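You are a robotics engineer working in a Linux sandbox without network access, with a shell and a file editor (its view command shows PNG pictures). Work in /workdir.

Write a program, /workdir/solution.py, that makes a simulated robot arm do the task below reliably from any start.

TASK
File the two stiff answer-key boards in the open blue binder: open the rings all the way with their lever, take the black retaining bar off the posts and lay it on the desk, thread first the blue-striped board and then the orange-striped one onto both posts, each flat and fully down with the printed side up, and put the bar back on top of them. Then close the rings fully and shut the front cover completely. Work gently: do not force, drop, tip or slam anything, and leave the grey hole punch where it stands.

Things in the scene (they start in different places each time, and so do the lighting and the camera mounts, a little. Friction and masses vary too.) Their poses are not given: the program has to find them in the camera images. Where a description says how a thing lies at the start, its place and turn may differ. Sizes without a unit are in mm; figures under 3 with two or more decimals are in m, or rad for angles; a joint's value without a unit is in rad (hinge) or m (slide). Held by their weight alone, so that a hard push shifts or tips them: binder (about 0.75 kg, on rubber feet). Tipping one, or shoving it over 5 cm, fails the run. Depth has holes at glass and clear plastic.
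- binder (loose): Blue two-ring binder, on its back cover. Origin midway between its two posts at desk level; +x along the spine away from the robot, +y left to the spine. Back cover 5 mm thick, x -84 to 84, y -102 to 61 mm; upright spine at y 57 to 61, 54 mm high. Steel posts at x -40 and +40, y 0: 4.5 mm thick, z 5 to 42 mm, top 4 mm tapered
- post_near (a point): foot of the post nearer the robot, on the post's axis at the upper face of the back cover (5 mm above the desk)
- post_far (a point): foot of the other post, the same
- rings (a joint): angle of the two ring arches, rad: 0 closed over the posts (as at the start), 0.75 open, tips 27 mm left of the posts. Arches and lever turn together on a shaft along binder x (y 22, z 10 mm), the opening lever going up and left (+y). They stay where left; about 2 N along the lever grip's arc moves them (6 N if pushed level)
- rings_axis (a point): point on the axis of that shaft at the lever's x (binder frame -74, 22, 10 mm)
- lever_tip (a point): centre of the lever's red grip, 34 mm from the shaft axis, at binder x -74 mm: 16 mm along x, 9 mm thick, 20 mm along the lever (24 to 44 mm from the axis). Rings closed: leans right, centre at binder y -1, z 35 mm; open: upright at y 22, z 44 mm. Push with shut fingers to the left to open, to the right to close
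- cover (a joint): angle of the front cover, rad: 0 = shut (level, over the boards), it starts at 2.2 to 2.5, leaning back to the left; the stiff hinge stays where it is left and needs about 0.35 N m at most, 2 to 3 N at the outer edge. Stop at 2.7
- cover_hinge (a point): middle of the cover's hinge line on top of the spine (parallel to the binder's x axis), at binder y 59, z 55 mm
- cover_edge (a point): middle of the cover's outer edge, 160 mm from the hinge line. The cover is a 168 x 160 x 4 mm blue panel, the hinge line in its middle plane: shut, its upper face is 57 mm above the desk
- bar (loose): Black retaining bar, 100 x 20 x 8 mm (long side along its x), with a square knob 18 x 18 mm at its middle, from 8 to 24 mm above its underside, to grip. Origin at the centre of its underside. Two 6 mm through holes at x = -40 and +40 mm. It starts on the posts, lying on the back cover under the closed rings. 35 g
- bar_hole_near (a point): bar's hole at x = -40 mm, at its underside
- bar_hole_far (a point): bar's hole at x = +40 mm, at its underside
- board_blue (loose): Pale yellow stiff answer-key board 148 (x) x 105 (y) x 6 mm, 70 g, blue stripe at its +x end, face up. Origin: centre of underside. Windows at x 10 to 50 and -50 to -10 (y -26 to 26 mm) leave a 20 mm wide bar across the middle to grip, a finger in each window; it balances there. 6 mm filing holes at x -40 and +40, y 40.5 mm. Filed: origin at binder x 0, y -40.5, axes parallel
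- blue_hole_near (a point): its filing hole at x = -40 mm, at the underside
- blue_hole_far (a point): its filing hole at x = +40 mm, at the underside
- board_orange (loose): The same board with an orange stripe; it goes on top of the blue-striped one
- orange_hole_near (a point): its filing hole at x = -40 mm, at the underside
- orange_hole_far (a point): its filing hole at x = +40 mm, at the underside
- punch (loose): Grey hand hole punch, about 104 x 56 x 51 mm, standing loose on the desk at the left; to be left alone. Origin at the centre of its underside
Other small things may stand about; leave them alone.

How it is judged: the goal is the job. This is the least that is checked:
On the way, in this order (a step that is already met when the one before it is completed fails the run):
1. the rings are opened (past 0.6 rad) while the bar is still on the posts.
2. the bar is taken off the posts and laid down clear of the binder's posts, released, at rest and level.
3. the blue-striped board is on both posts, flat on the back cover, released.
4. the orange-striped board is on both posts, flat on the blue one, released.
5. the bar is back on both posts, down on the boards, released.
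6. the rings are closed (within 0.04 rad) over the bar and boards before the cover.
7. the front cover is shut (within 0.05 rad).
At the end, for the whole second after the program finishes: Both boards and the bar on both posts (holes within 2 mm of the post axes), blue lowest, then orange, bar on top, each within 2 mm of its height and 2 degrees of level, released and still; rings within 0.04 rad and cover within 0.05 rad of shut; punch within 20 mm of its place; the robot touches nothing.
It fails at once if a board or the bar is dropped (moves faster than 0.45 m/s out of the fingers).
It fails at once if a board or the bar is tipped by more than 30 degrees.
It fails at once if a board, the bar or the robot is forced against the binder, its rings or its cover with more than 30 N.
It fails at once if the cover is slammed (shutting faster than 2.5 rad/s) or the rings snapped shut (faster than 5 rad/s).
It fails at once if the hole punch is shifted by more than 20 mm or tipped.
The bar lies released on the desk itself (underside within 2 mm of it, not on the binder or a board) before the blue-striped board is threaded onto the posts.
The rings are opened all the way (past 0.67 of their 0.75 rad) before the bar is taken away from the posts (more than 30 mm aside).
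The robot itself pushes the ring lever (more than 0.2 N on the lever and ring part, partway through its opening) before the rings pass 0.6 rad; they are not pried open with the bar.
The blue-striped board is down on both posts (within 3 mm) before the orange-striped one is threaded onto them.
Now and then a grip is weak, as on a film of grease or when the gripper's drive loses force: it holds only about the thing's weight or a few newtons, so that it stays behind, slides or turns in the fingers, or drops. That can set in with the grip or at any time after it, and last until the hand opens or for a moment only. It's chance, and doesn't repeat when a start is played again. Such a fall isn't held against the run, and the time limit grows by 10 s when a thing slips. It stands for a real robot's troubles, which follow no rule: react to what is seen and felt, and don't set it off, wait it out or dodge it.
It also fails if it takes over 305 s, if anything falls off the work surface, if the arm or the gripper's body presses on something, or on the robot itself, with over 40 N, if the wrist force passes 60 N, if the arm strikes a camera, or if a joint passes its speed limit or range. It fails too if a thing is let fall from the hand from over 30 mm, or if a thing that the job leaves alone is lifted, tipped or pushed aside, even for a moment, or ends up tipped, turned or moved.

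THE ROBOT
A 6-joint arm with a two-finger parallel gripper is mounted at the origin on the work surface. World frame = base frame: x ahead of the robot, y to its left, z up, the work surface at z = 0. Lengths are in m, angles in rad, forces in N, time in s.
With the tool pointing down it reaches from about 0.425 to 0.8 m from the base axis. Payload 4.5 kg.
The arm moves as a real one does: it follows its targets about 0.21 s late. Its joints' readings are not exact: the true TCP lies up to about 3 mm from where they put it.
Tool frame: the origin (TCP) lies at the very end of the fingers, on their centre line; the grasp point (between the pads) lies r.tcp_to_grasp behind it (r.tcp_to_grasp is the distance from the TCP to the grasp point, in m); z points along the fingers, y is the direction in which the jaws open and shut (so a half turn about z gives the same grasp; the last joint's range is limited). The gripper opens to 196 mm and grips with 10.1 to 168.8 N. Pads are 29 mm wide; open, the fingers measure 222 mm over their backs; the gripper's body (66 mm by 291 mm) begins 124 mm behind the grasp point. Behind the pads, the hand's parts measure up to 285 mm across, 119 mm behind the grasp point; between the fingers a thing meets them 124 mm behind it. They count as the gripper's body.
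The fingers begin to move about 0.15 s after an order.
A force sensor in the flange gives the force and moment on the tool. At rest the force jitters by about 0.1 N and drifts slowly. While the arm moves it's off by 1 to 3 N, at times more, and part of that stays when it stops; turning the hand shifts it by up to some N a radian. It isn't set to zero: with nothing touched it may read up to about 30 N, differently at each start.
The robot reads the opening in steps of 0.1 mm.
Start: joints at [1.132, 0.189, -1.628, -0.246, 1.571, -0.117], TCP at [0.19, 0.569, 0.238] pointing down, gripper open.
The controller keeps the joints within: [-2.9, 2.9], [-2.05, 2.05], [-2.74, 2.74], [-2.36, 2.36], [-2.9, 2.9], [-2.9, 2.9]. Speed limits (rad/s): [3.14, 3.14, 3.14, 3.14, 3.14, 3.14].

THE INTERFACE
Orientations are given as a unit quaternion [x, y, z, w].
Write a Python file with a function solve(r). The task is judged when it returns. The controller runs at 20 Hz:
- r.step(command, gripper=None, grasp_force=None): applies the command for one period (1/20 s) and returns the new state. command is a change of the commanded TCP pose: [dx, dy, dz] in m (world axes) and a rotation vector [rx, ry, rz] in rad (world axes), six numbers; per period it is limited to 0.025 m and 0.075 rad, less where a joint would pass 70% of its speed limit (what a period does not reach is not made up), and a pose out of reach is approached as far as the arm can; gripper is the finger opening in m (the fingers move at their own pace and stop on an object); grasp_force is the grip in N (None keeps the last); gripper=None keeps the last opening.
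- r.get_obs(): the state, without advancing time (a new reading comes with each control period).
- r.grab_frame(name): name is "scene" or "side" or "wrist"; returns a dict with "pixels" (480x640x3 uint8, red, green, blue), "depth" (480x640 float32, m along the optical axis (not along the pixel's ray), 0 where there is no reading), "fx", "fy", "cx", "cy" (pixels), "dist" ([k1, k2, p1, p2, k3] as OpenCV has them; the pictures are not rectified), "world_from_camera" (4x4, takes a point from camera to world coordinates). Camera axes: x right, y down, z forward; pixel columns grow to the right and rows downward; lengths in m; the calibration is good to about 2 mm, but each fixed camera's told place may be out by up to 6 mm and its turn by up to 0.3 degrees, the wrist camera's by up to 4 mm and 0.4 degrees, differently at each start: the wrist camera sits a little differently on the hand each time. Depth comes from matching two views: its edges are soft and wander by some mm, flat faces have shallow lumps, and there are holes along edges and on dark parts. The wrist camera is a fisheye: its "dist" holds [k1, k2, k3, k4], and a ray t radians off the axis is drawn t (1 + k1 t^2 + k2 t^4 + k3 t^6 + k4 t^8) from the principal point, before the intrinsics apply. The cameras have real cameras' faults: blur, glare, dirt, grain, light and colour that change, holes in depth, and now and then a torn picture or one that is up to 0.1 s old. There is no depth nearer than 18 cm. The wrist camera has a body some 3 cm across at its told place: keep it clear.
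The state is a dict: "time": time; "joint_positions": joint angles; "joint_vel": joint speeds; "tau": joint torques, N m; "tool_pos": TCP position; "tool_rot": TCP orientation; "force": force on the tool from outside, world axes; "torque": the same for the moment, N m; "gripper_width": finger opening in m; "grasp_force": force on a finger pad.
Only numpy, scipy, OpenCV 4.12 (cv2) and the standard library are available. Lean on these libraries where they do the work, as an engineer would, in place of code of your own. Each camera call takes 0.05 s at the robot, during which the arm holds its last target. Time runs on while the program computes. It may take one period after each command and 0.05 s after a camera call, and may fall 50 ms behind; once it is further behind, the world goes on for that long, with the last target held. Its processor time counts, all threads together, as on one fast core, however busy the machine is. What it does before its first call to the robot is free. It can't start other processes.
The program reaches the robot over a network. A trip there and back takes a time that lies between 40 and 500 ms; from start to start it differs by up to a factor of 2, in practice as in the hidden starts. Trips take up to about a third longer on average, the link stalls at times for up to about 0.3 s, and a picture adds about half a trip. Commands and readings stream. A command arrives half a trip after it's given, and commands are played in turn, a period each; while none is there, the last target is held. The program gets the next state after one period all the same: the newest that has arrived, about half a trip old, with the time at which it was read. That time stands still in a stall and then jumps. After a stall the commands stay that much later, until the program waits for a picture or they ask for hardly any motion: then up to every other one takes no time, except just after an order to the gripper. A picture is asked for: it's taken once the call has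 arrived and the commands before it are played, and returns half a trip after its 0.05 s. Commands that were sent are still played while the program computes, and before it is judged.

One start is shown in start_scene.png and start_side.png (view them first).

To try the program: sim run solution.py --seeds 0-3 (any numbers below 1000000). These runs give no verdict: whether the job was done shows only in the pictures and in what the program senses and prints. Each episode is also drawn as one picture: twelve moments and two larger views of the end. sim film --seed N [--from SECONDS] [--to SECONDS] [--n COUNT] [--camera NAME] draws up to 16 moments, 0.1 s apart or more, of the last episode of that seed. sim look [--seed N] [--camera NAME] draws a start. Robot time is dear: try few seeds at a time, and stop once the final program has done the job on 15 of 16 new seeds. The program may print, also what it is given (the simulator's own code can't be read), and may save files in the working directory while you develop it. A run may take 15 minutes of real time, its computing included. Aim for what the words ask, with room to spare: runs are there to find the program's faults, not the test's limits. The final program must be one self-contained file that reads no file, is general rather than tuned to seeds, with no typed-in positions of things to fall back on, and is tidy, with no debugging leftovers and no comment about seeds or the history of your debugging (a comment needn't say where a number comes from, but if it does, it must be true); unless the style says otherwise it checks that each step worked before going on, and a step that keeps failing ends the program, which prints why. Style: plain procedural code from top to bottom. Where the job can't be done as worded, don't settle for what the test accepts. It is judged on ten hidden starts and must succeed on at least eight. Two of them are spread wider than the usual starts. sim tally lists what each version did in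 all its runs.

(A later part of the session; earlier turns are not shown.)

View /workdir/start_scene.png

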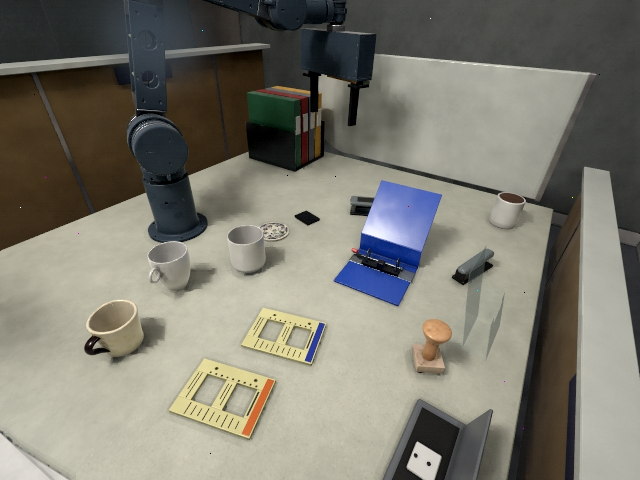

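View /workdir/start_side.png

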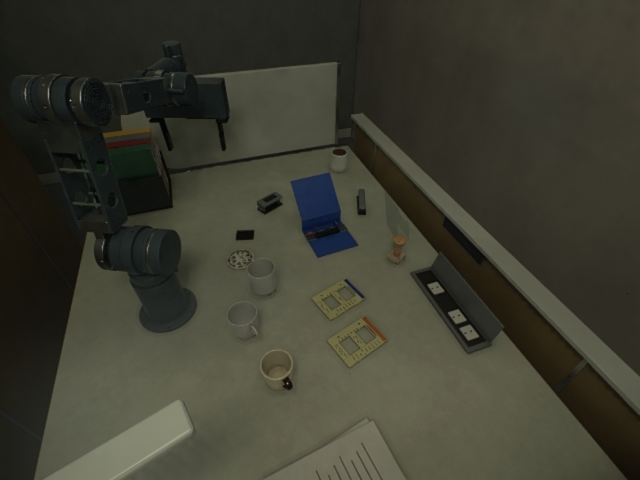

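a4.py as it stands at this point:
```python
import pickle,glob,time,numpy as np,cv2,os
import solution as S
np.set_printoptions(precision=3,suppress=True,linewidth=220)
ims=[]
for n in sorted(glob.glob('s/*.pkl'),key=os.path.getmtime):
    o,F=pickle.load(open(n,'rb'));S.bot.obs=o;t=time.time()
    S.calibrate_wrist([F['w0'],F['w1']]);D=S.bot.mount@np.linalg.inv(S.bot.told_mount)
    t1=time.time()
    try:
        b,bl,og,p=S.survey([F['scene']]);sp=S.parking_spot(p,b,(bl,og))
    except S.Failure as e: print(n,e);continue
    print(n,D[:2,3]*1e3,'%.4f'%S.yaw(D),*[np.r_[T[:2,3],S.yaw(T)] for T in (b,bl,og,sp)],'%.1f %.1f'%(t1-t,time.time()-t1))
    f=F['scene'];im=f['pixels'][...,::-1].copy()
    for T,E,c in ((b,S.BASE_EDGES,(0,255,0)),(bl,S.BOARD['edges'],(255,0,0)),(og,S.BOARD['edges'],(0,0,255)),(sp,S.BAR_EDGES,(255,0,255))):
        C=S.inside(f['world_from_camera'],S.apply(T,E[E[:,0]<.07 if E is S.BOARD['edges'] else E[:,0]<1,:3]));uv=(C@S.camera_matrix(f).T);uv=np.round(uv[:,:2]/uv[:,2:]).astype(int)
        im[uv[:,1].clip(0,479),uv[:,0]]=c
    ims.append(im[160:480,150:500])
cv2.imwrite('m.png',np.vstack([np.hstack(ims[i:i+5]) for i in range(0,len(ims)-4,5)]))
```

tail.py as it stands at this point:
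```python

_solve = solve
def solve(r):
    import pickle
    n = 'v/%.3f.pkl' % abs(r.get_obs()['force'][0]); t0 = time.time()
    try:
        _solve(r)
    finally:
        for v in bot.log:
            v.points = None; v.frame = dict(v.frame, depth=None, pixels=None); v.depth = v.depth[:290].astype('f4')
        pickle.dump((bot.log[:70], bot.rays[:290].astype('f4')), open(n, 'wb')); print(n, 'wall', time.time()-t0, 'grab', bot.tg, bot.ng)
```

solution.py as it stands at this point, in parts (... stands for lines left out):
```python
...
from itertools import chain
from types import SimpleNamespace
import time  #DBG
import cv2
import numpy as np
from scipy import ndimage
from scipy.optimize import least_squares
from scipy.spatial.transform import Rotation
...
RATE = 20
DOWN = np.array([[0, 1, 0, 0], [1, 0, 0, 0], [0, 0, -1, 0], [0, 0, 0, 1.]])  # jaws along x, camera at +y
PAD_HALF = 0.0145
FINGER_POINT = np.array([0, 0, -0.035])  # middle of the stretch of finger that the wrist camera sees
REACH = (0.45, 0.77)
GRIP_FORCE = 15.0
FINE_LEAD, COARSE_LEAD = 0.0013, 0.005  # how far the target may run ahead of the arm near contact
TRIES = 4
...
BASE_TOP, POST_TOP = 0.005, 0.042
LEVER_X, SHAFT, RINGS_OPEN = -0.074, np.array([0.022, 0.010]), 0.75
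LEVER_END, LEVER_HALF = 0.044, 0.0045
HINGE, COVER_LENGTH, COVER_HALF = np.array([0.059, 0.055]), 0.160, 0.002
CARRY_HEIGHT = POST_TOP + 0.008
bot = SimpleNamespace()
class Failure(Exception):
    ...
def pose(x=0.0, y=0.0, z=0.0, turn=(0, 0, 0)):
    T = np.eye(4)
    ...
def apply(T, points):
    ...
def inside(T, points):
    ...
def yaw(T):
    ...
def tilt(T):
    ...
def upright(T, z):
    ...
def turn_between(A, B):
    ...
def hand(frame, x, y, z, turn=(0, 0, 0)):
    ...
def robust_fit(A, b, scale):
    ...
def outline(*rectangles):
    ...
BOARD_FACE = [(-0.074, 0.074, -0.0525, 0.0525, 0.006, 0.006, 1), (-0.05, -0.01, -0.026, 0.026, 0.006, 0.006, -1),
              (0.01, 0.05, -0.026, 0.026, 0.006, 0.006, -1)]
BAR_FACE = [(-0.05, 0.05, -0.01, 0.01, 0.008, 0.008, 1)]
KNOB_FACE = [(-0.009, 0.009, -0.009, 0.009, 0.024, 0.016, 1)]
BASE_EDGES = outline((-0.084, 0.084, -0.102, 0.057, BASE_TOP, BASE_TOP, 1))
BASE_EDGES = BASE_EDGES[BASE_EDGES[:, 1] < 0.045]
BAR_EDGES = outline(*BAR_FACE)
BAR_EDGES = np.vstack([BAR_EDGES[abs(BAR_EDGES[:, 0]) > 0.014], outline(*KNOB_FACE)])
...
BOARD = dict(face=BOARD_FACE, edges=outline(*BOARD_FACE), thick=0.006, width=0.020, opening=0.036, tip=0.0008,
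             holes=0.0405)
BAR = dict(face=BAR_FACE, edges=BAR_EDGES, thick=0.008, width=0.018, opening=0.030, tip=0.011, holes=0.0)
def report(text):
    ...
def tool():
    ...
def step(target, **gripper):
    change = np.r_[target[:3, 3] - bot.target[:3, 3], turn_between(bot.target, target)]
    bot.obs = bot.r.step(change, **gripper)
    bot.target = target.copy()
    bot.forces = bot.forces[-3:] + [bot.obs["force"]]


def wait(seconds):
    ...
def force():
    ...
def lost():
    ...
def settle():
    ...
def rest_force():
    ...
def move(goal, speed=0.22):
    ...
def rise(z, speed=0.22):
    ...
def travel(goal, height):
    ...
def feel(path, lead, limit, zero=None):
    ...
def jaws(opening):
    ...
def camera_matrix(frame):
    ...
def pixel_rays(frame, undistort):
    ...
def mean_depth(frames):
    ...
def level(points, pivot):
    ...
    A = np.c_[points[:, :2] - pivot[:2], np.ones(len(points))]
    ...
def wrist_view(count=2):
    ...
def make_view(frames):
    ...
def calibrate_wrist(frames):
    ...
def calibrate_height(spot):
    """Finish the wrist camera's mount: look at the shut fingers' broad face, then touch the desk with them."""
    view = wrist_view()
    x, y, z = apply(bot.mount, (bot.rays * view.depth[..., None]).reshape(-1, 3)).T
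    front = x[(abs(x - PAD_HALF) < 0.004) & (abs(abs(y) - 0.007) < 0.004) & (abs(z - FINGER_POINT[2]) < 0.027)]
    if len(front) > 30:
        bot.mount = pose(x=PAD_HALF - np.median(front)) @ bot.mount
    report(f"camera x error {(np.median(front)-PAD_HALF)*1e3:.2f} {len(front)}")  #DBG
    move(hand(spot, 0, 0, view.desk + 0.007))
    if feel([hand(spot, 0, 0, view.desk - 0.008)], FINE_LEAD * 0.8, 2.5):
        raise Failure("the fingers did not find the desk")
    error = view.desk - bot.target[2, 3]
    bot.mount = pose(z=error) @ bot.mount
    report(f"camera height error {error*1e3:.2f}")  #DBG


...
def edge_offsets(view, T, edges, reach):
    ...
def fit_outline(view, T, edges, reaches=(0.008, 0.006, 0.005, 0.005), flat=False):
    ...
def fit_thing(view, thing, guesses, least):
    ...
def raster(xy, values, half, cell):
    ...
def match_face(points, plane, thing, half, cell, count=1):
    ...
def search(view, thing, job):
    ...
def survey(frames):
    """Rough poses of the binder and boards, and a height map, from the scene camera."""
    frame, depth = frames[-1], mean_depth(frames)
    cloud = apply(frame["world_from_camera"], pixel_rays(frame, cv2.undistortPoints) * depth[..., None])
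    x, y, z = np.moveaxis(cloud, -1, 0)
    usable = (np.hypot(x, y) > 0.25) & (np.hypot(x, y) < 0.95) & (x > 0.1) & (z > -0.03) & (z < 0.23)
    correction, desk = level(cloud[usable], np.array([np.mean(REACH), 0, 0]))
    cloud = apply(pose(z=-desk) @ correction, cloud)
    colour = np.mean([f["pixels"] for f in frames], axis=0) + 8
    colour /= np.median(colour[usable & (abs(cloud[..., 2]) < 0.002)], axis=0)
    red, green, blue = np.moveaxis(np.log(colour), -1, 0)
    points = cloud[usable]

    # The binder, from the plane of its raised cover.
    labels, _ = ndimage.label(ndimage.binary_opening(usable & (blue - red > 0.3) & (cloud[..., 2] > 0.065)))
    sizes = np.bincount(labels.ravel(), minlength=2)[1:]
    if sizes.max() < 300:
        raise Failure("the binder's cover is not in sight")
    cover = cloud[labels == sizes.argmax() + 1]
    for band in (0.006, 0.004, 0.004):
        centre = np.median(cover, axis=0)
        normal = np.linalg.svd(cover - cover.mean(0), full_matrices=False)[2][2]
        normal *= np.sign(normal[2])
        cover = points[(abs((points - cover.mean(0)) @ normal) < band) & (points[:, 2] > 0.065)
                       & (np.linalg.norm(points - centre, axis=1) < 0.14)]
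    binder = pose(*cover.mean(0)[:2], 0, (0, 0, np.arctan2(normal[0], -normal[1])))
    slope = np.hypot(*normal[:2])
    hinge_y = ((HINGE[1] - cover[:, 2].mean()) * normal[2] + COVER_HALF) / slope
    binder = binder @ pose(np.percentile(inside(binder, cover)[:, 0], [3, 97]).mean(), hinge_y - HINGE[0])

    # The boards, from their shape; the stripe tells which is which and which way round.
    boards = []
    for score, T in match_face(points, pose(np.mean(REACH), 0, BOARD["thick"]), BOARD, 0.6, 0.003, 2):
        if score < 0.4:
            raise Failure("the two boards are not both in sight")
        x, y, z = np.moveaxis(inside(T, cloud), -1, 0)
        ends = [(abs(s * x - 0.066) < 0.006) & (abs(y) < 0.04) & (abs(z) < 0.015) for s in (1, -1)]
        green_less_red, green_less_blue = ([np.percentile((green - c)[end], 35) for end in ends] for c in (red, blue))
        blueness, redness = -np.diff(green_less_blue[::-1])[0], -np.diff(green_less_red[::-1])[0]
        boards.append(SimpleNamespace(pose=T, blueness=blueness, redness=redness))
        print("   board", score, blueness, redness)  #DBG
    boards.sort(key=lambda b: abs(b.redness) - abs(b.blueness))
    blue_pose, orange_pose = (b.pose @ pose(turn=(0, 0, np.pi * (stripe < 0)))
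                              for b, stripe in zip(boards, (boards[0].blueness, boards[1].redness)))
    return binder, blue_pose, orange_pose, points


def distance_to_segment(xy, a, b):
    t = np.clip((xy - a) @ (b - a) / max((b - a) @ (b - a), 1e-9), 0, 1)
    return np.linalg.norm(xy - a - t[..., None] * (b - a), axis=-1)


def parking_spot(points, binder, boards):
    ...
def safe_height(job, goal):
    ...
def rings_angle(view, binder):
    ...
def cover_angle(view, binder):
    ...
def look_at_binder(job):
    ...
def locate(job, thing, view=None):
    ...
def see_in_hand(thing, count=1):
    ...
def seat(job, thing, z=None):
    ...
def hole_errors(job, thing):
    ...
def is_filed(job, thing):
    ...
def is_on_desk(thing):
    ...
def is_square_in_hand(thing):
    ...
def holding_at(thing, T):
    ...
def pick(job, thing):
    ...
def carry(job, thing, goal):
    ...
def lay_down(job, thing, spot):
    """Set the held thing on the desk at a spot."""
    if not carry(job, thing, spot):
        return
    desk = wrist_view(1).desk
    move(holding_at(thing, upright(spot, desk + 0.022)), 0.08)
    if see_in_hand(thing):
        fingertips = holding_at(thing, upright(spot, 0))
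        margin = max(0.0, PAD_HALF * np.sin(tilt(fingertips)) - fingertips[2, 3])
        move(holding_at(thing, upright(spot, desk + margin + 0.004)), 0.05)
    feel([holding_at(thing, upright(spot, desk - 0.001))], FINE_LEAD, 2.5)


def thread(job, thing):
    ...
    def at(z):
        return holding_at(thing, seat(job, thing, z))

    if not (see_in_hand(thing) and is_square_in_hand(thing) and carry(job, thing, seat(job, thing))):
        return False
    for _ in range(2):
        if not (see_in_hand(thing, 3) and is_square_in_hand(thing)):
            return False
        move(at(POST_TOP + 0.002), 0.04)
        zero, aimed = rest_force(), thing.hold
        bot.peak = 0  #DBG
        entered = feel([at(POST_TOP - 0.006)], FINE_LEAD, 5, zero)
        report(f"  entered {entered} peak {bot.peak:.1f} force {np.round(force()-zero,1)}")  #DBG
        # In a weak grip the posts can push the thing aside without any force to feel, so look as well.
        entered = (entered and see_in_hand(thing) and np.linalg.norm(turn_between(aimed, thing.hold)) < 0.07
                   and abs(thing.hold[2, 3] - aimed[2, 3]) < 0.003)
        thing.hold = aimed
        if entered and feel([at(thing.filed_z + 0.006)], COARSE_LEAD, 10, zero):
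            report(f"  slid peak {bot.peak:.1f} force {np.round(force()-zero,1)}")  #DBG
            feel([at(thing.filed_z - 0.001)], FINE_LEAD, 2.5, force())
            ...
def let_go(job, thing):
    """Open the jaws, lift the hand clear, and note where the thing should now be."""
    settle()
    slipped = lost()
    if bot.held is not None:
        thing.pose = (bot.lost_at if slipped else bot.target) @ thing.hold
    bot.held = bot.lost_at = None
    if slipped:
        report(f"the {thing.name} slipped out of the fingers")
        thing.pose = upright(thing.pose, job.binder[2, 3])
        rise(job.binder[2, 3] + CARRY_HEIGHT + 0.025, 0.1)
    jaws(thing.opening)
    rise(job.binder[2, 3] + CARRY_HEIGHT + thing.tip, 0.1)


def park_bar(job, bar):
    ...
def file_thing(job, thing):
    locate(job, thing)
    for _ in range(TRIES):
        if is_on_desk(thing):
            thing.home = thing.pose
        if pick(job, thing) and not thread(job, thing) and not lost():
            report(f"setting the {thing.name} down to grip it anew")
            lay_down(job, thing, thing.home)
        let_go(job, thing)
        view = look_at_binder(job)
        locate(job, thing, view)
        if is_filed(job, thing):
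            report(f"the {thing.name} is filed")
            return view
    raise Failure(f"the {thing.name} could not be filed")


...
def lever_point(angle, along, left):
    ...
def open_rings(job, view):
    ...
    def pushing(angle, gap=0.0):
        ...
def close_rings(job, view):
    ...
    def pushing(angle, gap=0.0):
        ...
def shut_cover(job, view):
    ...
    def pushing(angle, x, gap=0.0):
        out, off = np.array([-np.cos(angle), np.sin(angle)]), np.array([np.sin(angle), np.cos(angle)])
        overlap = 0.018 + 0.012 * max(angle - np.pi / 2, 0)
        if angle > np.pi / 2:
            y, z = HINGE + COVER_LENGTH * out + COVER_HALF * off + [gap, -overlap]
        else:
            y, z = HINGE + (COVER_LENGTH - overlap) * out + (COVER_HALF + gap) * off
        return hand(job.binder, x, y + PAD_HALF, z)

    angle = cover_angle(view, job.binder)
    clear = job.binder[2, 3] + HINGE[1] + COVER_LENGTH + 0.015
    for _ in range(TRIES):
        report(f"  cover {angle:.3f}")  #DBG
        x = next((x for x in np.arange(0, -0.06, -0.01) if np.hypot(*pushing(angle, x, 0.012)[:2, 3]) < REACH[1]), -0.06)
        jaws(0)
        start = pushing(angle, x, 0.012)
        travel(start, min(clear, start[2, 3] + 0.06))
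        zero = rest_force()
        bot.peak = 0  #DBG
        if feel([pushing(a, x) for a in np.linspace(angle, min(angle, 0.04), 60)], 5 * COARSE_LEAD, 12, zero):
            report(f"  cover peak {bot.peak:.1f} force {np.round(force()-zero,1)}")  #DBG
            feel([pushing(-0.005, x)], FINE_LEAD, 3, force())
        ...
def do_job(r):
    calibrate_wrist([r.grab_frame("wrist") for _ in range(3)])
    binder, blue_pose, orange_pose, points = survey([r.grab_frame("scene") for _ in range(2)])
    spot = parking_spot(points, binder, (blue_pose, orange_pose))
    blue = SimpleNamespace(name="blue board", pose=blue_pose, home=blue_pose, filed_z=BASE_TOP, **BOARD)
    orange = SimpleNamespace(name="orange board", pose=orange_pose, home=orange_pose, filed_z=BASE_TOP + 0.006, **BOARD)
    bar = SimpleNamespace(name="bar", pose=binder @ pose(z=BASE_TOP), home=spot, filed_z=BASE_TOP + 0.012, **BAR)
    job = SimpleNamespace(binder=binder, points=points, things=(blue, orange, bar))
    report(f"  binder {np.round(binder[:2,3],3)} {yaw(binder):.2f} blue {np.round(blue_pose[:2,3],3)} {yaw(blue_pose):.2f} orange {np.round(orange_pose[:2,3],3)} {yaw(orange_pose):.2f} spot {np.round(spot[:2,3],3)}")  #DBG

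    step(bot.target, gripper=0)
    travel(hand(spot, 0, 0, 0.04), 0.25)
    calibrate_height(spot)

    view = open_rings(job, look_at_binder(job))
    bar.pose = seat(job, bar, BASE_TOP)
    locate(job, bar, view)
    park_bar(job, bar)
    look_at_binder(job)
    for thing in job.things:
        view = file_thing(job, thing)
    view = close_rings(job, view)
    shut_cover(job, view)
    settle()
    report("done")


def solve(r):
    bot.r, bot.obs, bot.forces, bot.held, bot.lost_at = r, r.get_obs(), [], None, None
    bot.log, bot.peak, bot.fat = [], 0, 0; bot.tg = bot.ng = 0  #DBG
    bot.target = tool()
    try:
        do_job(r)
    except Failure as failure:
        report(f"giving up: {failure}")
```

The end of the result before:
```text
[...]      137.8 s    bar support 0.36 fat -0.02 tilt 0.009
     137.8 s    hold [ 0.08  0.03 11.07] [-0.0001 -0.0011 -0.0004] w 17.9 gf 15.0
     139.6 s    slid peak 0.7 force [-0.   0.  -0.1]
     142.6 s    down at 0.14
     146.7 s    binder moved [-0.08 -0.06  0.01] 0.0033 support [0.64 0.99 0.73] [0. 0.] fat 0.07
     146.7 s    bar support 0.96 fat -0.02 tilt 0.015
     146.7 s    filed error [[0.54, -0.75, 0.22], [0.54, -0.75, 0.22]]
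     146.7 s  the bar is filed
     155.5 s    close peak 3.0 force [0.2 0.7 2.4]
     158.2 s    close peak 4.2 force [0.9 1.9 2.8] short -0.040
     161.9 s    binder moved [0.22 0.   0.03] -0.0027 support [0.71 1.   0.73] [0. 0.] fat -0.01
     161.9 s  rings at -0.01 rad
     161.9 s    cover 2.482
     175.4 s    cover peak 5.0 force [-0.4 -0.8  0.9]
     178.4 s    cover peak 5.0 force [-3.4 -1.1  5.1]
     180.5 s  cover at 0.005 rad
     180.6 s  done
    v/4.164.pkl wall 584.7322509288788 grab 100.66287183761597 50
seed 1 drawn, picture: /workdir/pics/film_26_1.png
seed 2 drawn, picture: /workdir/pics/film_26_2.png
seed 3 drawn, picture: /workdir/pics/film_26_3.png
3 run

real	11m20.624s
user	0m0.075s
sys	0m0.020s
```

```bash
cd /workdir; sim film --seed 2 --from 103 --to 107.5 --n 16 --camera wrist; cat > a6.py <<'E'
import pickle,numpy as np,cv2,sys
import solution as S
log,rays=pickle.load(open('v/0.348.pkl','rb'))
for i,v in enumerate(log): print(i,np.round(v.tool[:3,3],3),hasattr(v,'binder') and np.round(v.binder[:3,3]*1e3,1))
E
python3 a6.py
```

```text
picture: /workdir/pics/part_1_2.png
0 [ 0.63  -0.168  0.04 ] False
1 [0.542 0.031 0.05 ] [5.502e+02 1.430e+02 1.000e-01]
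2 [0.539 0.029 0.05 ] [5.505e+02 1.433e+02 1.000e-01]
3 [ 0.63  -0.167  0.061] False
4 [ 0.63  -0.168  0.033] False
5 [ 0.626 -0.217  0.061] False
6 [0.539 0.029 0.061] [5.499e+02 1.434e+02 1.000e-01]
7 [ 0.437 -0.38   0.061] False
8 [ 0.443 -0.334  0.051] False
9 [ 0.443 -0.334  0.054] False
10 [ 0.444 -0.334  0.026] False
11 [0.538 0.029 0.051] [5.499e+02 1.434e+02 1.000e-01]
12 [ 0.438 -0.384  0.051] False
13 [ 0.445 -0.334  0.051] False
14 [0.546 0.103 0.051] False
15 [0.546 0.103 0.037] False
16 [0.538 0.029 0.051] [5.556e+02 1.424e+02 1.000e-01]
17 [ 0.538 -0.12   0.051] False
18 [ 0.527 -0.077  0.051] False
19 [0.552 0.102 0.051] False
20 [0.552 0.102 0.037] False
21 [0.546 0.028 0.051] [5.557e+02 1.423e+02 1.000e-01]
22 [ 0.625 -0.217  0.061] False
23 [ 0.63  -0.167  0.061] False
24 [0.556 0.142 0.061] False
25 [0.556 0.143 0.047] False
26 [0.546 0.028 0.061] [555.5 142.3   0. ]
27 [0.546 0.028 0.08 ] [ 5.556e+02  1.421e+02 -1.000e-01]
28 [0.55  0.074 0.107] False
```

View /workdir/pics/part_1_2.png

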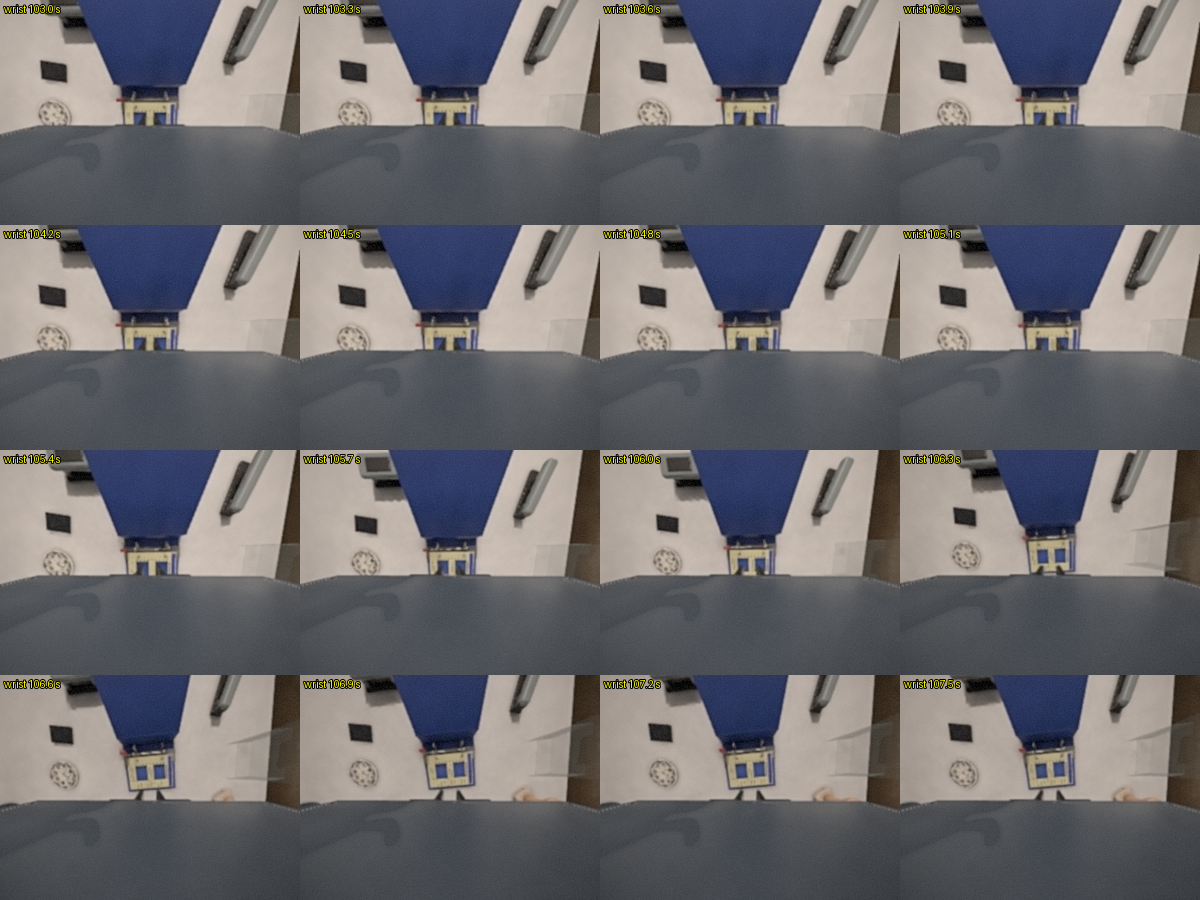

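```bash
cd /workdir; cat > ed.py <<'E'
s=open('solution.py').read()
def rep(a,b):
    global s
    assert s.count(a)==1,(s.count(a),a)
    s=s.replace(a,b)
def between(a,b,new):
    global s
    i=s.index(a);j=s.index(b,i);s=s[:i]+new+s[j:]
def save(): open('solution.py','w').write(s)
E
python3 - <<'E'
exec(open('ed.py').read())
rep("feel([at(thing.filed_z - 0.001)], FINE_LEAD, 2.5, force())","feel([at(thing.filed_z)], FINE_LEAD, 2.5, force())")
rep("upright(spot, desk - 0.001))]","upright(spot, desk - 0.0003))]")
rep('''    settle()
    slipped = lost()''','''    rise(bot.target[2, 3] + 0.0004)  # unloads the fingertips, which would drag the binder as they part
    settle()
    slipped = lost()''')
rep("feel([pushing(-0.005, x)], FINE_LEAD, 3, force())","feel([pushing(0.003, x)], FINE_LEAD, 3, force())")
rep("FINE_LEAD * 0.8, 2.5","FINE_LEAD * 0.7, 2.0")
between("    boards = []\n","def distance_to_segment",'''    ends = []
    for number, (score, T) in enumerate(match_face(points, pose(np.mean(REACH), 0, BOARD["thick"]), BOARD, 0.6, 0.003, 2)):
        if score < 0.4:
            raise Failure("the two boards are not both in sight")
        for turned in (T, T @ pose(turn=(0, 0, np.pi))):
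            x, y, z = np.moveaxis(inside(turned, cloud), -1, 0)
            stripe = (abs(x - 0.066) < 0.007) & (abs(y) < 0.04) & (abs(z) < 0.015)
            ends.append(SimpleNamespace(board=number, pose=turned, blueness=np.percentile((blue - red)[stripe], 75),
                                        redness=np.percentile((red - green)[stripe], 75)))
    blue_end = max(ends, key=lambda end: end.blueness)
    orange_end = max((end for end in ends if end.board != blue_end.board), key=lambda end: end.redness)
    print("  ends", np.round(sorted(e.blueness for e in ends)[2:], 2), np.round([e.redness for e in ends if e.board != blue_end.board], 2))  #DBG
    return binder, blue_end.pose, orange_end.pose, points


''')
rep('''    step(bot.target, gripper=0)
    travel''','''    bot.job = job  #DBG
    step(bot.target, gripper=0)
    travel''')
save()
E
python3 a4.py | grep -v "^s/" | paste - - - -
cat > drop.py <<'E'

# development only: let go of the held thing at chosen moments, to exercise recovery
class Proxy:
    def __init__(s, r, plan): s.r, s.plan, s.n = r, plan, 0
    def get_obs(s): return s.r.get_obs()
    def grab_frame(s, n): return s.r.grab_frame(n)
    def step(s, c, **k):
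        if s.n:
            s.n -= 1
            if s.n == 0: k = dict(gripper=0)
        elif s.plan and bot.held is not None and bot.held.name.startswith(s.plan[0][0]):
            p = inside(bot.job.binder, (bot.target @ bot.held.hold)[:3, 3]) * 1e3
            if s.plan[0][1](*p):
                report(f"TEST DROP {bot.held.name} at {np.round(p)}"); s.plan.pop(0); s.n = s.hold; k = dict(gripper=bot.held.width + .003)
        return s.r.step(c, **k)
    hold = 5
def close_rings(job, view): raise Failure("test over")
_solve2 = solve
def solve(r):
    PLANS = {
     10: [("blue", lambda x,y,z: abs(x)<15 and -62<y<-45 and z>45), ("bar", lambda x,y,z: abs(x)<15 and -25<y<-5 and z>45)],
     1: [("bar", lambda x,y,z: z>15), ("blue", lambda x,y,z: abs(x)<3 and abs(y+40)<3 and z<34), ("orange", lambda x,y,z: y>-130 and z>45)],
     4: [("bar", lambda x,y,z: y<-40), ("blue", lambda x,y,z: z>2), ("orange", lambda x,y,z: abs(x)<15 and -62<y<-45 and z>45)]}
    _solve2(Proxy(r, PLANS[int(abs(r.get_obs()['force'][0]))]))
E
cat solution.py tail.py drop.py > dev.py; time sim run dev.py --seeds 4-6 > o2.txt; grep -v "hold \|gripped" o2.txt
```

```text
  ends [-0.17  0.94] [0.32 0.03]	  ends [-0.28  0.79] [0.58 0.03]	  ends [-0.21  0.9 ] [0.63 0.03]	  ends [-0.16  0.94] [0.54 0.02]
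  ends [-0.18  1.15] [ 0.47 -0.01]	  ends [-0.22  1.29] [0.4  0.03]	  ends [0.16 0.54] [0.64 0.03]	  ends [-0.28  1.49] [0.75 0.02]
  ends [-0.15  0.89] [0.58 0.  ]	  ends [-0.16  1.16] [ 0.23 -0.  ]	  ends [-0.23  1.33] [0.61 0.03]	  ends [-0.12  0.85] [0.54 0.02]
  ends [-0.25  1.2 ] [0.62 0.03]	  ends [-0.27  0.65] [0.62 0.03]	  ends [-0.25  1.05] [0.69 0.05]	  ends [-0.28  1.2 ] [0.64 0.02]
  ends [-0.16  0.66] [0.59 0.01]	  ends [-0.19  0.32] [0.59 0.02]	  ends [-0.03  1.12] [ 0.46 -0.01]	  ends [-0.21  1.07] [ 0.59 -0.04]
seed 4: ran (73.82 s, 2.27 s of it while the program computed)
  peaks (forces smoothed over 0.04 s; joint_speed as a share of its limit): {'wrist_N': 30.44, 'joint_speed': 0.28}
  printed:
      ends [-0.15  1.08] [ 0.46 -0.03]
       0.0 s    binder [0.584 0.191] -0.10 blue [ 0.631 -0.108] -0.10 orange [ 0.454 -0.288] -0.03 spot [0.454 0.053]
       9.8 s  camera x error -0.11 253
      12.8 s  camera height error -5.42
      16.1 s    binder moved [ 4.49 -0.36  0.47] -0.0052 support [0.7  0.83 0.72] [0. 0.] fat 0.37
      16.1 s    rings start -0.002
      22.0 s    open peak 2.2 force [-0.6 -0.8 -1.4]
      23.5 s    open peak 2.3 force [-0.7 -1.4 -1.6]
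      26.7 s    binder moved [-0.41  0.34 -0.01] 0.0014 support [0.64 0.95 0.69] [0. 0.] fat 0.41
      26.7 s  rings at 0.75 rad
      26.7 s    bar support 0.86 fat -0.03 tilt 0.015
      35.4 s    lift peak 3.0
      39.4 s    bar support 0.28 fat 0.08 tilt 0.005
      46.0 s    bar support 0.95 fat -0.04 tilt 0.007
      46.0 s  the bar lies on the desk
      48.7 s    binder moved [-0.05  0.12 -0.05] -0.0012 support [0.63 0.89 0.71] [0. 0.] fat 0.47
      51.5 s    blue board support 0.88 fat 0.09 tilt 0.001
      58.7 s    blue board support 0.47 fat 0.32 tilt 0.001
      60.8 s  TEST DROP blue board at [  5. -58.  50.]
      62.7 s  the blue board slipped out of the fingers
      72.2 s  giving up: the binder's outline cannot be made out
    v/10.468.pkl wall 244.70444440841675 grab 62.36522579193115 33
seed 5: ran (188.73 s, 1.79 s of it while the program computed)
  peaks (forces smoothed over 0.04 s; joint_speed as a share of its limit): {'wrist_N': 17.61, 'joint_speed': 0.2}
  printed:
      ends [-0.24  1.32] [0.42 0.03]
       0.0 s    binder [0.547 0.201] -0.05 blue [ 0.433 -0.261] -0.31 orange [ 0.511 -0.111] 0.17 spot [0.654 0.045]
      11.6 s  camera x error 0.26 252
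      17.1 s  camera height error -2.39
      21.0 s    binder moved [1.38 1.09 0.19] 0.0027 support [0.71 0.98 0.73] [0. 0.] fat 0.06
      21.0 s    rings start -0.010
      28.0 s    open peak 3.0 force [ 0.1 -1.6 -2.3]
      29.9 s    open peak 3.0 force [-0.5 -1.9 -2.1]
      33.5 s    binder moved [ 0.1   0.03 -0.  ] 0.0010 support [0.62 0.99 0.72] [0. 0.] fat 0.08
      33.5 s  rings at 0.74 rad
      33.5 s    bar support 0.88 fat -0.10 tilt 0.002
      40.6 s  TEST DROP bar at [-0. -0. 16.]
      41.5 s    lift peak 2.6
      42.3 s  the bar slipped out of the fingers
      46.0 s    bar support 0.92 fat -0.16 tilt 0.019
      55.8 s    lift peak 2.7
      60.1 s    bar support 0.35 fat 0.31 tilt 0.011
      67.9 s    bar support 0.99 fat -0.07 tilt 0.005
      67.9 s  the bar lies on the desk
      71.1 s    binder moved [-0.72 -0.17 -0.  ] 0.0012 support [0.62 1.   0.71] [0. 0.] fat 0.13
      75.4 s    blue board support 0.89 fat -0.05 tilt 0.002
      83.5 s    blue board support 0.47 fat 0.15 tilt 0.002
      89.7 s    blue board support 0.48 fat 0.14 tilt 0.001
      95.1 s    entered True peak 0.6 force [-0.2 -0.1  0.1]
      96.2 s    blue board support 0.45 fat 0.16 tilt 0.002
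      96.4 s  TEST DROP blue board at [ -0. -40.  33.]
      98.0 s  the blue board slipped out of the fingers
     102.3 s    binder moved [-0.18 -0.13  0.03] 0.0010 support [0.65 0.99 0.72] [0. 0.] fat 0.18
     102.3 s    blue board support 0.60 fat 0.18 tilt 0.000
     104.3 s    blue board support 0.89 fat -0.01 tilt 0.002
     104.3 s    filed error [[-0.0, 0.27, 0.31], [-0.0, 0.27, 0.31]]
     104.3 s  the blue board is filed
     107.7 s    orange board support 0.89 fat -0.11 tilt 0.001
     115.8 s    orange board support 0.47 fat 0.15 tilt 0.003
     117.4 s  TEST DROP orange board at [  -6. -124.   50.]
     119.1 s  the orange board slipped out of the fingers
     123.2 s    binder moved [ 0.21  0.18 -0.01] -0.0030 support [0.45 0.27 0.69] [0. 0.] fat 0.26
     123.2 s    orange board support 0.60 fat 0.26 tilt 0.000
     125.1 s    orange board support 0.68 fat 0.14 tilt 0.050
     125.1 s    filed error [[-8.81, -82.76, 0.8], [-9.0, -77.33, 1.14]]
     135.5 s    lift peak 1.5
     136.5 s    orange board support 0.46 fat 0.13 tilt 0.043
     139.6 s    orange board support 0.47 fat 0.16 tilt 0.004
     144.9 s    entered True peak 0.6 force [0.1 0.1 0.3]
     145.9 s    orange board support 0.47 fat 0.01 tilt 0.003
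     148.5 s    slid peak 0.7 force [-0.2  0.1 -0.1]
     151.9 s    down at 0.50
     156.4 s    binder moved [ 0.23 -0.24 -0.03] 0.0027 support [0.58 0.9  0.7 ] [0. 0.] fat -0.01
     156.4 s    orange board support 0.97 fat 0.05 tilt 0.001
     156.4 s    filed error [[-0.37, -0.13, 0.27], [-0.37, -0.39, 0.27]]
     156.4 s  the orange board is filed
     159.4 s    bar support 1.00 fat -0.10 tilt 0.015
     167.4 s    bar support 0.35 fat 0.24 tilt 0.022
     171.2 s    bar support 0.36 fat 0.04 tilt 0.018
     176.4 s    entered True peak 0.8 force [-0.1 -0.5  0.1]
     177.4 s    bar support 0.35 fat 0.06 tilt 0.003
     179.3 s    slid peak 0.9 force [ 0.1 -0.5 -0. ]
     182.5 s    down at 0.00
     187.1 s    binder moved [-0.12 -0.05  0.03] -0.0002 support [0.6  0.98 0.71] [0. 0.] fat 0.03
     187.1 s    bar support 0.92 fat 0.07 tilt 0.003
     187.1 s    filed error [[-0.27, -0.32, 0.27], [-0.27, -0.87, 0.27]]
     187.1 s  the bar is filed
     187.1 s  giving up: test over
    v/1.927.pkl wall 548.3058199882507 grab 111.91471123695374 55
seed 6: ran (144.48 s, 3.9 s of it while the program computed)
  peaks (forces smoothed over 0.04 s; joint_speed as a share of its limit): {'wrist_N': 17.07, 'joint_speed': 0.2}
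  printed:
      ends [0.16 0.54] [0.63 0.03]
       0.0 s    binder [0.521 0.169] -0.03 blue [ 0.436 -0.273] 0.10 orange [ 0.55  -0.078] 0.17 spot [0.657 0.03 ]
      11.0 s  camera x error -0.05 250
      18.0 s  camera height error 1.06
      21.5 s    binder moved [-0.21 -1.92  0.18] 0.0002 support [0.69 0.85 0.72] [0. 0.] fat 0.47
      21.5 s    rings start 0.002
      27.7 s    open peak 3.2 force [ 0.3 -1.3 -1.7]
      29.2 s    open peak 3.2 force [-0.1 -2.  -2.2]
      32.5 s    binder moved [ 0.08 -0.12  0.01] -0.0009 support [0.62 0.95 0.73] [0. 0.] fat 0.49
      32.5 s  rings at 0.75 rad
      32.5 s    bar support 0.88 fat 0.00 tilt 0.011
      41.8 s    lift peak 2.9
      42.5 s  TEST DROP bar at [ 45. -43.  50.]
      44.0 s  the bar slipped out of the fingers
      47.0 s    bar support 0.99 fat 0.03 tilt 0.006
      56.8 s    lift peak 1.4
      60.3 s    bar support 0.35 fat -0.02 tilt 0.014
      67.3 s    bar support 1.00 fat -0.09 tilt 0.001
      67.3 s  the bar lies on the desk
      70.2 s    binder moved [-0.21  0.07 -0.01] -0.0003 support [0.62 0.94 0.71] [0. 0.] fat 0.49
      74.0 s    blue board support 0.89 fat 0.02 tilt 0.002
      79.8 s  TEST DROP blue board at [ -74. -446.    3.]
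      81.2 s  the blue board slipped out of the fingers
      86.3 s    binder moved [ 0.17  0.07 -0.05] -0.0017 support [0.58 0.98 0.71] [0. 0.] fat 0.43
      86.3 s    blue board support 0.60 fat 0.43 tilt 0.000
      90.2 s    blue board support 0.92 fat 0.10 tilt 0.002
      90.2 s    filed error [[-79.82, -411.68, -4.85], [-80.65, -400.18, -4.85]]
      97.9 s    blue board support 0.50 fat 0.43 tilt 0.001
     103.4 s    blue board support 0.50 fat 0.36 tilt 0.003
     108.0 s    entered True peak 0.6 force [ 0.1 -0.1 -0.1]
     108.8 s    blue board support 0.49 fat 0.33 tilt 0.002
     111.7 s    slid peak 0.7 force [ 0.4 -0.2 -0.1]
     114.4 s    down at 0.70
     118.4 s    binder moved [-0.07 -0.19  0.06] 0.0011 support [0.6  0.9  0.71] [0. 0.] fat 0.47
     118.4 s    blue board support 0.95 fat 0.01 tilt 0.001
     118.4 s    filed error [[0.29, 0.27, 0.58], [0.29, 0.28, 0.58]]
     118.4 s  the blue board is filed
     121.3 s    orange board support 0.90 fat -0.02 tilt 0.001
     128.7 s    orange board support 0.50 fat 0.17 tilt 0.004
     130.3 s  TEST DROP orange board at [  3. -57.  50.]
     132.3 s  the orange board slipped out of the fingers
     142.8 s  giving up: the binder's outline cannot be made out
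    v/4.490.pkl wall 431.7402491569519 grab 92.60322976112366 50
seed 4 drawn, picture: /workdir/pics/film_29_4.png
seed 5 drawn, picture: /workdir/pics/film_29_5.png
seed 6 drawn, picture: /workdir/pics/film_29_6.png
3 run

real	9m18.521s
user	0m0.040s
sys	0m0.037s
```

```bash
cd /workdir; cat > a6.py <<'E'
import pickle,numpy as np,cv2,sys,time
import solution as S
from types import SimpleNamespace as N
np.set_printoptions(precision=3,suppress=True,linewidth=220)
S.bot.obs={'time':0};ims=[]
for n in ['10.468','4.490']:
    log,rays=pickle.load(open(f'v/{n}.pkl','rb'))
    B=[v.binder for v in log if hasattr(v,'binder')][-1];v=log[-1]
    P=S.apply(v.camera,rays*v.depth[...,None]);v.points=P[np.isfinite(v.depth)]
    th=N(name='b',pose=B@S.pose(0,-.05),**S.BOARD);o=N(pose=B@S.pose(0,-.0405 if n[0]=='4' else -.5,.005),**S.BOARD)
    t=time.time();T=S.fit_thing(v,th,S.search(v,th,N(binder=B,things=[th,o])),.5);print(time.time()-t,np.linalg.inv(B)@T)
    im=cv2.applyColorMap(np.clip(np.nan_to_num(P[...,2])/.06*255,0,255).astype('u1'),cv2.COLORMAP_TURBO);ims.append(cv2.resize(im[90:290,200:440],None,fx=3,fy=3))
cv2.imwrite('m.png',np.hstack(ims))
E
python3 a6.py; sim film --seed 4 --from 59.5 --to 64 --n 16 --camera scene
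```

View /workdir/m.png

```text
   0.0 s    b support 0.89 fat 0.17 tilt 0.002
2.1314375400543213 [[ 1.     0.004  0.     0.005]
 [-0.004  1.     0.    -0.056]
 [ 0.     0.     1.     0.005]
 [ 0.     0.     0.     1.   ]]
   0.0 s    b support 0.93 fat 0.19 tilt 0.001
3.762599468231201 [[ 1.    -0.009  0.     0.002]
 [ 0.009  1.     0.    -0.055]
 [ 0.     0.     1.     0.012]
 [ 0.     0.     0.     1.   ]]
picture: /workdir/pics/part_2_4.png
```

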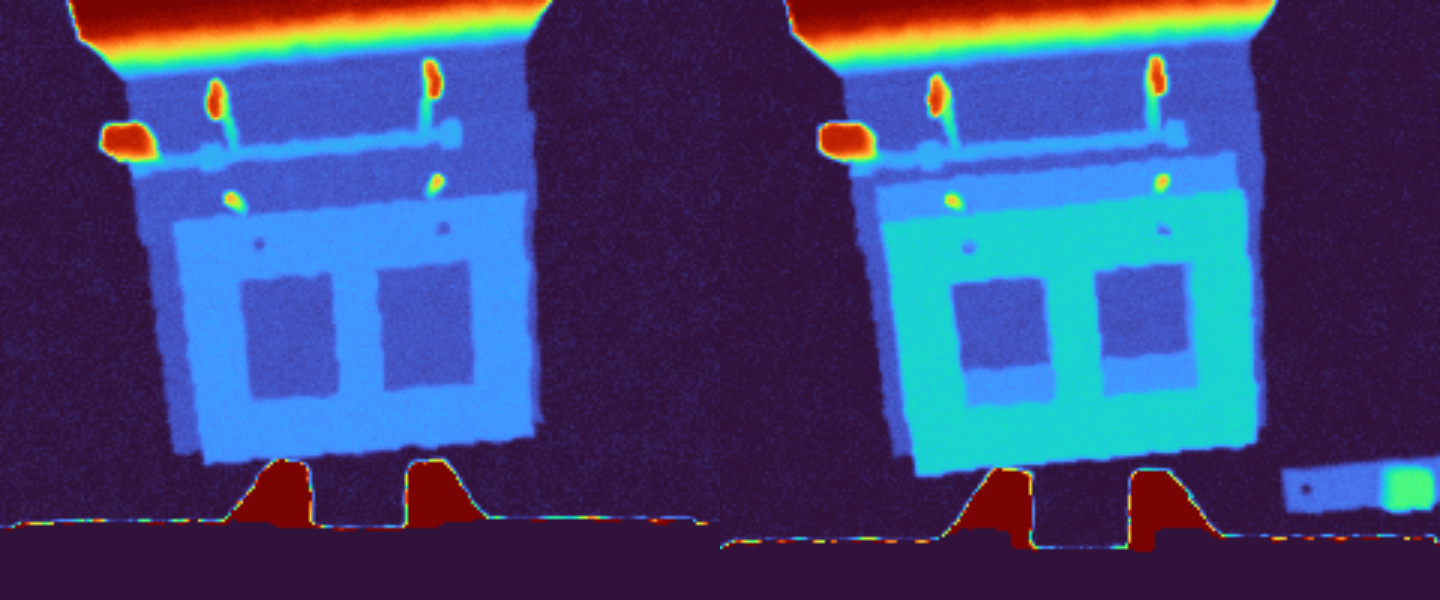

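```bash
cd /workdir; grep "hold \|gripped" o2.txt | head -5; python3 - <<'E'
exec(open('ed.py').read())
rep('''        if pick(job, thing) and not thread(job, thing) and not lost():
            report(f"setting the {thing.name} down to grip it anew")
            lay_down(job, thing, thing.home)
        let_go(job, thing)
        view = look_at_binder(job)
''','''        picked = pick(job, thing)
        if picked and not thread(job, thing) and not lost():
            report(f"setting the {thing.name} down to grip it anew")
            lay_down(job, thing, thing.home)
        slipped = let_go(job, thing)
        # A thing that has fallen may hide the binder's edges, so the binder keeps its pose then.
        view = look_at_binder(job) if picked and not slipped else None
''')
rep('''is filed")
            return view''','''is filed")
            return view or look_at_binder(job)''')
rep('''    rise(job.binder[2, 3] + CARRY_HEIGHT + thing.tip, 0.1)
''','''    rise(job.binder[2, 3] + CARRY_HEIGHT + thing.tip, 0.1)
    return slipped
''')
rep('and note where the thing should now be."""','and note where the thing should be. True if it had slipped out."""')
rep("view.desk + 0.007))","view.desk + 0.009), 0.08)")
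rep("view.desk - 0.008)]","view.desk - 0.009)]")
rep('''    bot.forces = bot.forces[-3:] + [bot.obs["force"]]
''','''    bot.forces = bot.forces[-3:] + [bot.obs["force"]]
    bot.trace.append(np.r_[bot.obs["time"], bot.obs["force"], bot.obs["tool_pos"], target[:3, 3], bot.obs["gripper_width"]])  #DBG
''')
rep("bot.tg = bot.ng = 0","bot.tg = bot.ng = 0; bot.trace = []")
save()
E
cat > tail.py <<'E'

_solve = solve
def solve(r):
    import pickle
    n = 'v/%.3f.pkl' % abs(r.get_obs()['force'][0]); t0 = time.time()
    try:
        _solve(r)
    finally:
        for v in bot.log:
            v.points = None; v.frame = dict(v.frame, depth=None, pixels=None); v.depth = v.depth[:290].astype('f4')
        tr = np.array(bot.trace); np.save(n[:-4], tr)
        d = np.linalg.norm(tr[:, 1:4] - ndimage.median_filter(tr[:, 1:4], (201, 1)), axis=1)
        lab, k = ndimage.label(d > 7)
        print('force events', [(round(float(tr[p[0], 0]), 1), round(float(d[p[0]]), 1)) for p in ndimage.maximum_position(d, lab, range(1, k + 1))] if k else [])
        pickle.dump((bot.log[:70], bot.rays[:290].astype('f4')), open(n, 'wb')); print(n, 'wall', time.time()-t0)
E
python3 - <<'E'
s=open('drop.py').read()
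i=s.index('     10:');j=s.index('    _solve2(Proxy')
s=s[:i]+'''     10: [("blue", lambda x,y,z: abs(x)<15 and -48<y<-40 and z>45), ("bar", lambda x,y,z: abs(x)<15 and -9<y<-1 and z>45 and bot.obs['time']>90)],
     4: [("blue", lambda x,y,z: abs(x)<3 and abs(y+40)<3 and 40<z<45), ("orange", lambda x,y,z: abs(x)<15 and -46<y<-40 and z>45)]}
'''+s[j:]
open('drop.py','w').write(s)
E
cat solution.py tail.py drop.py > dev.py; time sim run dev.py --seeds 4,6 > o3.txt; grep -v "hold \|gripped" o3.txt
```

```text
      32.3 s    gripped 17.9 force [ 0.1 -0.1 -0.1]
      39.4 s    hold [-0.32 -0.12 10.95] [ 0.0002 -0.0004 -0.0043] w 17.9 gf 15.0
      56.9 s    gripped 19.7 force [-0.2  0.1  0.2]
      58.7 s    hold [ 0.14 -0.21  0.66] [-0.0002 -0.0005 -0.0092] w 19.7 gf 15.0
      39.9 s    gripped 17.9 force [ 0.  -0.  -0.2]
seed 4: ran (153.92 s, 5.51 s of it while the program computed)
  peaks (forces smoothed over 0.04 s; joint_speed as a share of its limit): {'wrist_N': 51.37, 'joint_speed': 0.28}
  printed:
      ends [-0.17  1.12] [ 0.47 -0.02]
       0.0 s    binder [0.584 0.19 ] -0.09 blue [ 0.631 -0.108] -0.03 orange [ 0.454 -0.288] -0.03 spot [0.455 0.052]
       9.5 s  camera x error -0.01 244
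      13.6 s  camera height error -5.42
      17.0 s    binder moved [ 4.27 -0.47  0.44] -0.0082 support [0.71 0.88 0.71] [0. 0.] fat 0.36
      17.0 s    rings start 0.002
      22.8 s    open peak 2.5 force [-0.2 -1.3 -1.8]
      24.3 s    open peak 2.6 force [-0.6 -1.6 -1.6]
      27.5 s    binder moved [-0.22  0.22  0.03] -0.0011 support [0.64 0.97 0.7 ] [0. 0.] fat 0.33
      27.5 s  rings at 0.75 rad
      27.5 s    bar support 0.88 fat -0.12 tilt 0.013
      36.3 s    lift peak 2.8
      40.4 s    bar support 0.34 fat 0.16 tilt 0.021
      47.0 s    bar support 1.00 fat -0.10 tilt 0.007
      47.0 s  the bar lies on the desk
      49.8 s    binder moved [-0.17  0.26 -0.05] 0.0012 support [0.64 0.94 0.71] [0. 0.] fat 0.46
      52.6 s    blue board support 0.88 fat 0.04 tilt 0.002
      59.7 s    blue board support 0.48 fat 0.23 tilt 0.001
      62.0 s  TEST DROP blue board at [  2. -48.  50.]
      63.8 s  the blue board slipped out of the fingers
      66.8 s    blue board support 0.77 fat 0.12 tilt 0.002
      66.8 s    filed error [[0.39, -18.55, 0.32], [0.39, -17.93, 0.32]]
      76.5 s    lift peak 2.2
      77.3 s    blue board support 0.47 fat 0.33 tilt 0.002
      79.3 s    blue board support 0.48 fat 0.25 tilt 0.001
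      83.5 s    entered True peak 0.6 force [ 0.3 -0.2 -0.1]
      84.3 s    blue board support 0.48 fat 0.20 tilt 0.001
      87.0 s    slid peak 0.7 force [ 0.1  0.  -0.1]
      89.6 s    down at 0.57
      93.5 s    binder moved [ 0.15 -0.19  0.04] -0.0033 support [0.62 0.88 0.69] [0. 0.] fat 0.48
      93.5 s    blue board support 0.96 fat 0.11 tilt 0.002
      93.5 s    filed error [[0.14, 0.02, 0.35], [0.14, 0.06, 0.35]]
      93.5 s  the blue board is filed
      97.8 s    orange board support 0.87 fat -0.05 tilt 0.001
     105.0 s    orange board support 0.47 fat 0.18 tilt 0.005
     110.9 s    orange board support 0.48 fat 0.21 tilt 0.006
     115.1 s    entered True peak 0.7 force [ 0.   0.5 -0. ]
     115.9 s    orange board support 0.48 fat 0.22 tilt 0.006
     118.1 s    slid peak 0.7 force [0.4 0.2 0. ]
     120.8 s    down at -0.00
     124.8 s    binder moved [ 0.04 -0.2   0.01] 0.0015 support [0.58 0.91 0.69] [0. 0.] fat 0.18
     124.8 s    orange board support 0.96 fat 0.16 tilt 0.002
     124.8 s    filed error [[0.03, 0.27, 0.29], [0.03, -0.13, 0.29]]
     124.8 s  the orange board is filed
     127.5 s    bar support 0.94 fat 0.07 tilt 0.002
     134.6 s    bar support 0.36 fat 0.25 tilt 0.003
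     136.2 s  TEST DROP bar at [-6. -8. 50.]
     138.0 s  the bar slipped out of the fingers
     140.9 s    bar support 0.60 fat 0.00 tilt 0.124
     144.7 s    bar support 0.54 fat 1.89 tilt 0.335
     144.7 s    filed error [[-21.92, 0.09, -7.68], [-102.41, -79.9, -7.68]]
     152.4 s  giving up: the arm stays 10 mm short of [0.522 0.157 0.028]
    force events [(13.8, 30.6), (151.7, 50.9)]
    v/10.468.pkl wall 384.7650752067566
seed 6: ran (153.32 s, 2.83 s of it while the program computed)
  peaks (forces smoothed over 0.04 s; joint_speed as a share of its limit): {'wrist_N': 17.68, 'joint_speed': 0.2}
  printed:
      ends [0.16 0.54] [0.63 0.03]
       0.0 s    binder [0.521 0.169] -0.03 blue [ 0.436 -0.273] 0.10 orange [ 0.55  -0.078] 0.17 spot [0.657 0.03 ]
      11.0 s  camera x error -0.11 257
      19.1 s  camera height error 1.07
      22.7 s    binder moved [-0.46 -1.9   0.16] 0.0005 support [0.71 0.88 0.71] [0. 0.] fat 0.40
      22.7 s    rings start 0.006
      28.8 s    open peak 3.1 force [ 0.  -1.6 -2.6]
      30.3 s    open peak 3.2 force [-0.3 -1.6 -2.1]
      33.6 s    binder moved [0.29 0.03 0.02] -0.0007 support [0.57 0.98 0.71] [0. 0.] fat 0.48
      33.6 s  rings at 0.75 rad
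      33.6 s    bar support 0.87 fat 0.01 tilt 0.010
      43.0 s    lift peak 2.1
      47.1 s    bar support 0.37 fat -0.05 tilt 0.031
      54.0 s    bar support 1.00 fat 0.00 tilt 0.004
      54.0 s  the bar lies on the desk
      56.9 s    binder moved [-0.11  0.21 -0.02] -0.0026 support [0.62 0.89 0.73] [0. 0.] fat 0.49
      60.8 s    blue board support 0.90 fat 0.04 tilt 0.002
      68.1 s    blue board support 0.49 fat 0.42 tilt 0.002
      73.6 s    blue board support 0.50 fat 0.41 tilt 0.003
      73.8 s  TEST DROP blue board at [  0. -41.  45.]
      74.7 s    entered False peak 0.2 force [-0.1 -0.1  0.1]
      74.8 s  the blue board slipped out of the fingers
      77.9 s    blue board support 0.89 fat 0.10 tilt 0.002
      77.9 s    filed error [[-0.28, -0.15, 0.55], [-0.28, -0.04, 0.55]]
      77.9 s  the blue board is filed
      80.0 s    binder moved [ 0.15 -0.18 -0.03] -0.0008 support [0.6  0.94 0.69] [0. 0.] fat 0.51
      82.7 s    orange board support 0.90 fat 0.07 tilt 0.001
      90.0 s    orange board support 0.50 fat 0.09 tilt 0.005
      91.9 s  TEST DROP orange board at [  1. -44.  50.]
      93.7 s  the orange board slipped out of the fingers
      96.8 s    orange board support 0.81 fat 0.11 tilt 0.002
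      96.8 s    filed error [[0.53, -20.54, 0.48], [0.53, -21.09, 0.48]]
     107.0 s    lift peak 1.7
     107.9 s    orange board support 0.49 fat 0.09 tilt 0.004
     110.0 s    orange board support 0.50 fat 0.12 tilt 0.005
     114.4 s    entered True peak 0.7 force [-0.2 -0.3  0.1]
     115.3 s    orange board support 0.49 fat 0.13 tilt 0.003
     117.5 s    slid peak 1.0 force [-0.3 -0.3 -0.1]
     120.3 s    down at 0.58
     124.3 s    binder moved [-0.22  0.05  0.06] 0.0038 support [0.62 0.94 0.72] [0. 0.] fat 0.41
     124.3 s    orange board support 0.96 fat 0.11 tilt 0.001
     124.3 s    filed error [[0.37, -0.18, 0.49], [0.36, -0.41, 0.49]]
     124.3 s  the orange board is filed
     127.2 s    bar support 0.99 fat -0.20 tilt 0.012
     134.4 s    bar support 0.32 fat 0.20 tilt 0.003
     137.9 s    bar support 0.37 fat 0.10 tilt 0.010
     142.4 s    entered True peak 1.2 force [ 1.1 -0.4  0.2]
     143.2 s    bar support 0.35 fat 0.06 tilt 0.011
     144.9 s    slid peak 2.6 force [ 2.3 -1.   0.4]
     147.7 s    down at 0.50
     151.8 s    binder moved [ 0.29 -0.06 -0.03] -0.0030 support [0.57 0.98 0.75] [0. 0.] fat 0.43
     151.8 s    bar support 0.95 fat 0.00 tilt 0.012
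     151.8 s    filed error [[-0.81, 0.17, 0.52], [-0.81, -0.06, 0.52]]
     151.8 s  the bar is filed
     151.8 s  giving up: test over
    force events [(19.4, 17.8), (120.9, 9.5), (148.2, 7.0), (148.3, 7.4)]
    v/4.490.pkl wall 360.9617805480957
seed 4 drawn, picture: /workdir/pics/film_31_4.png
seed 6 drawn, picture: /workdir/pics/film_31_6.png
2 run

real	6m34.488s
user	0m0.058s
sys	0m0.016s
```

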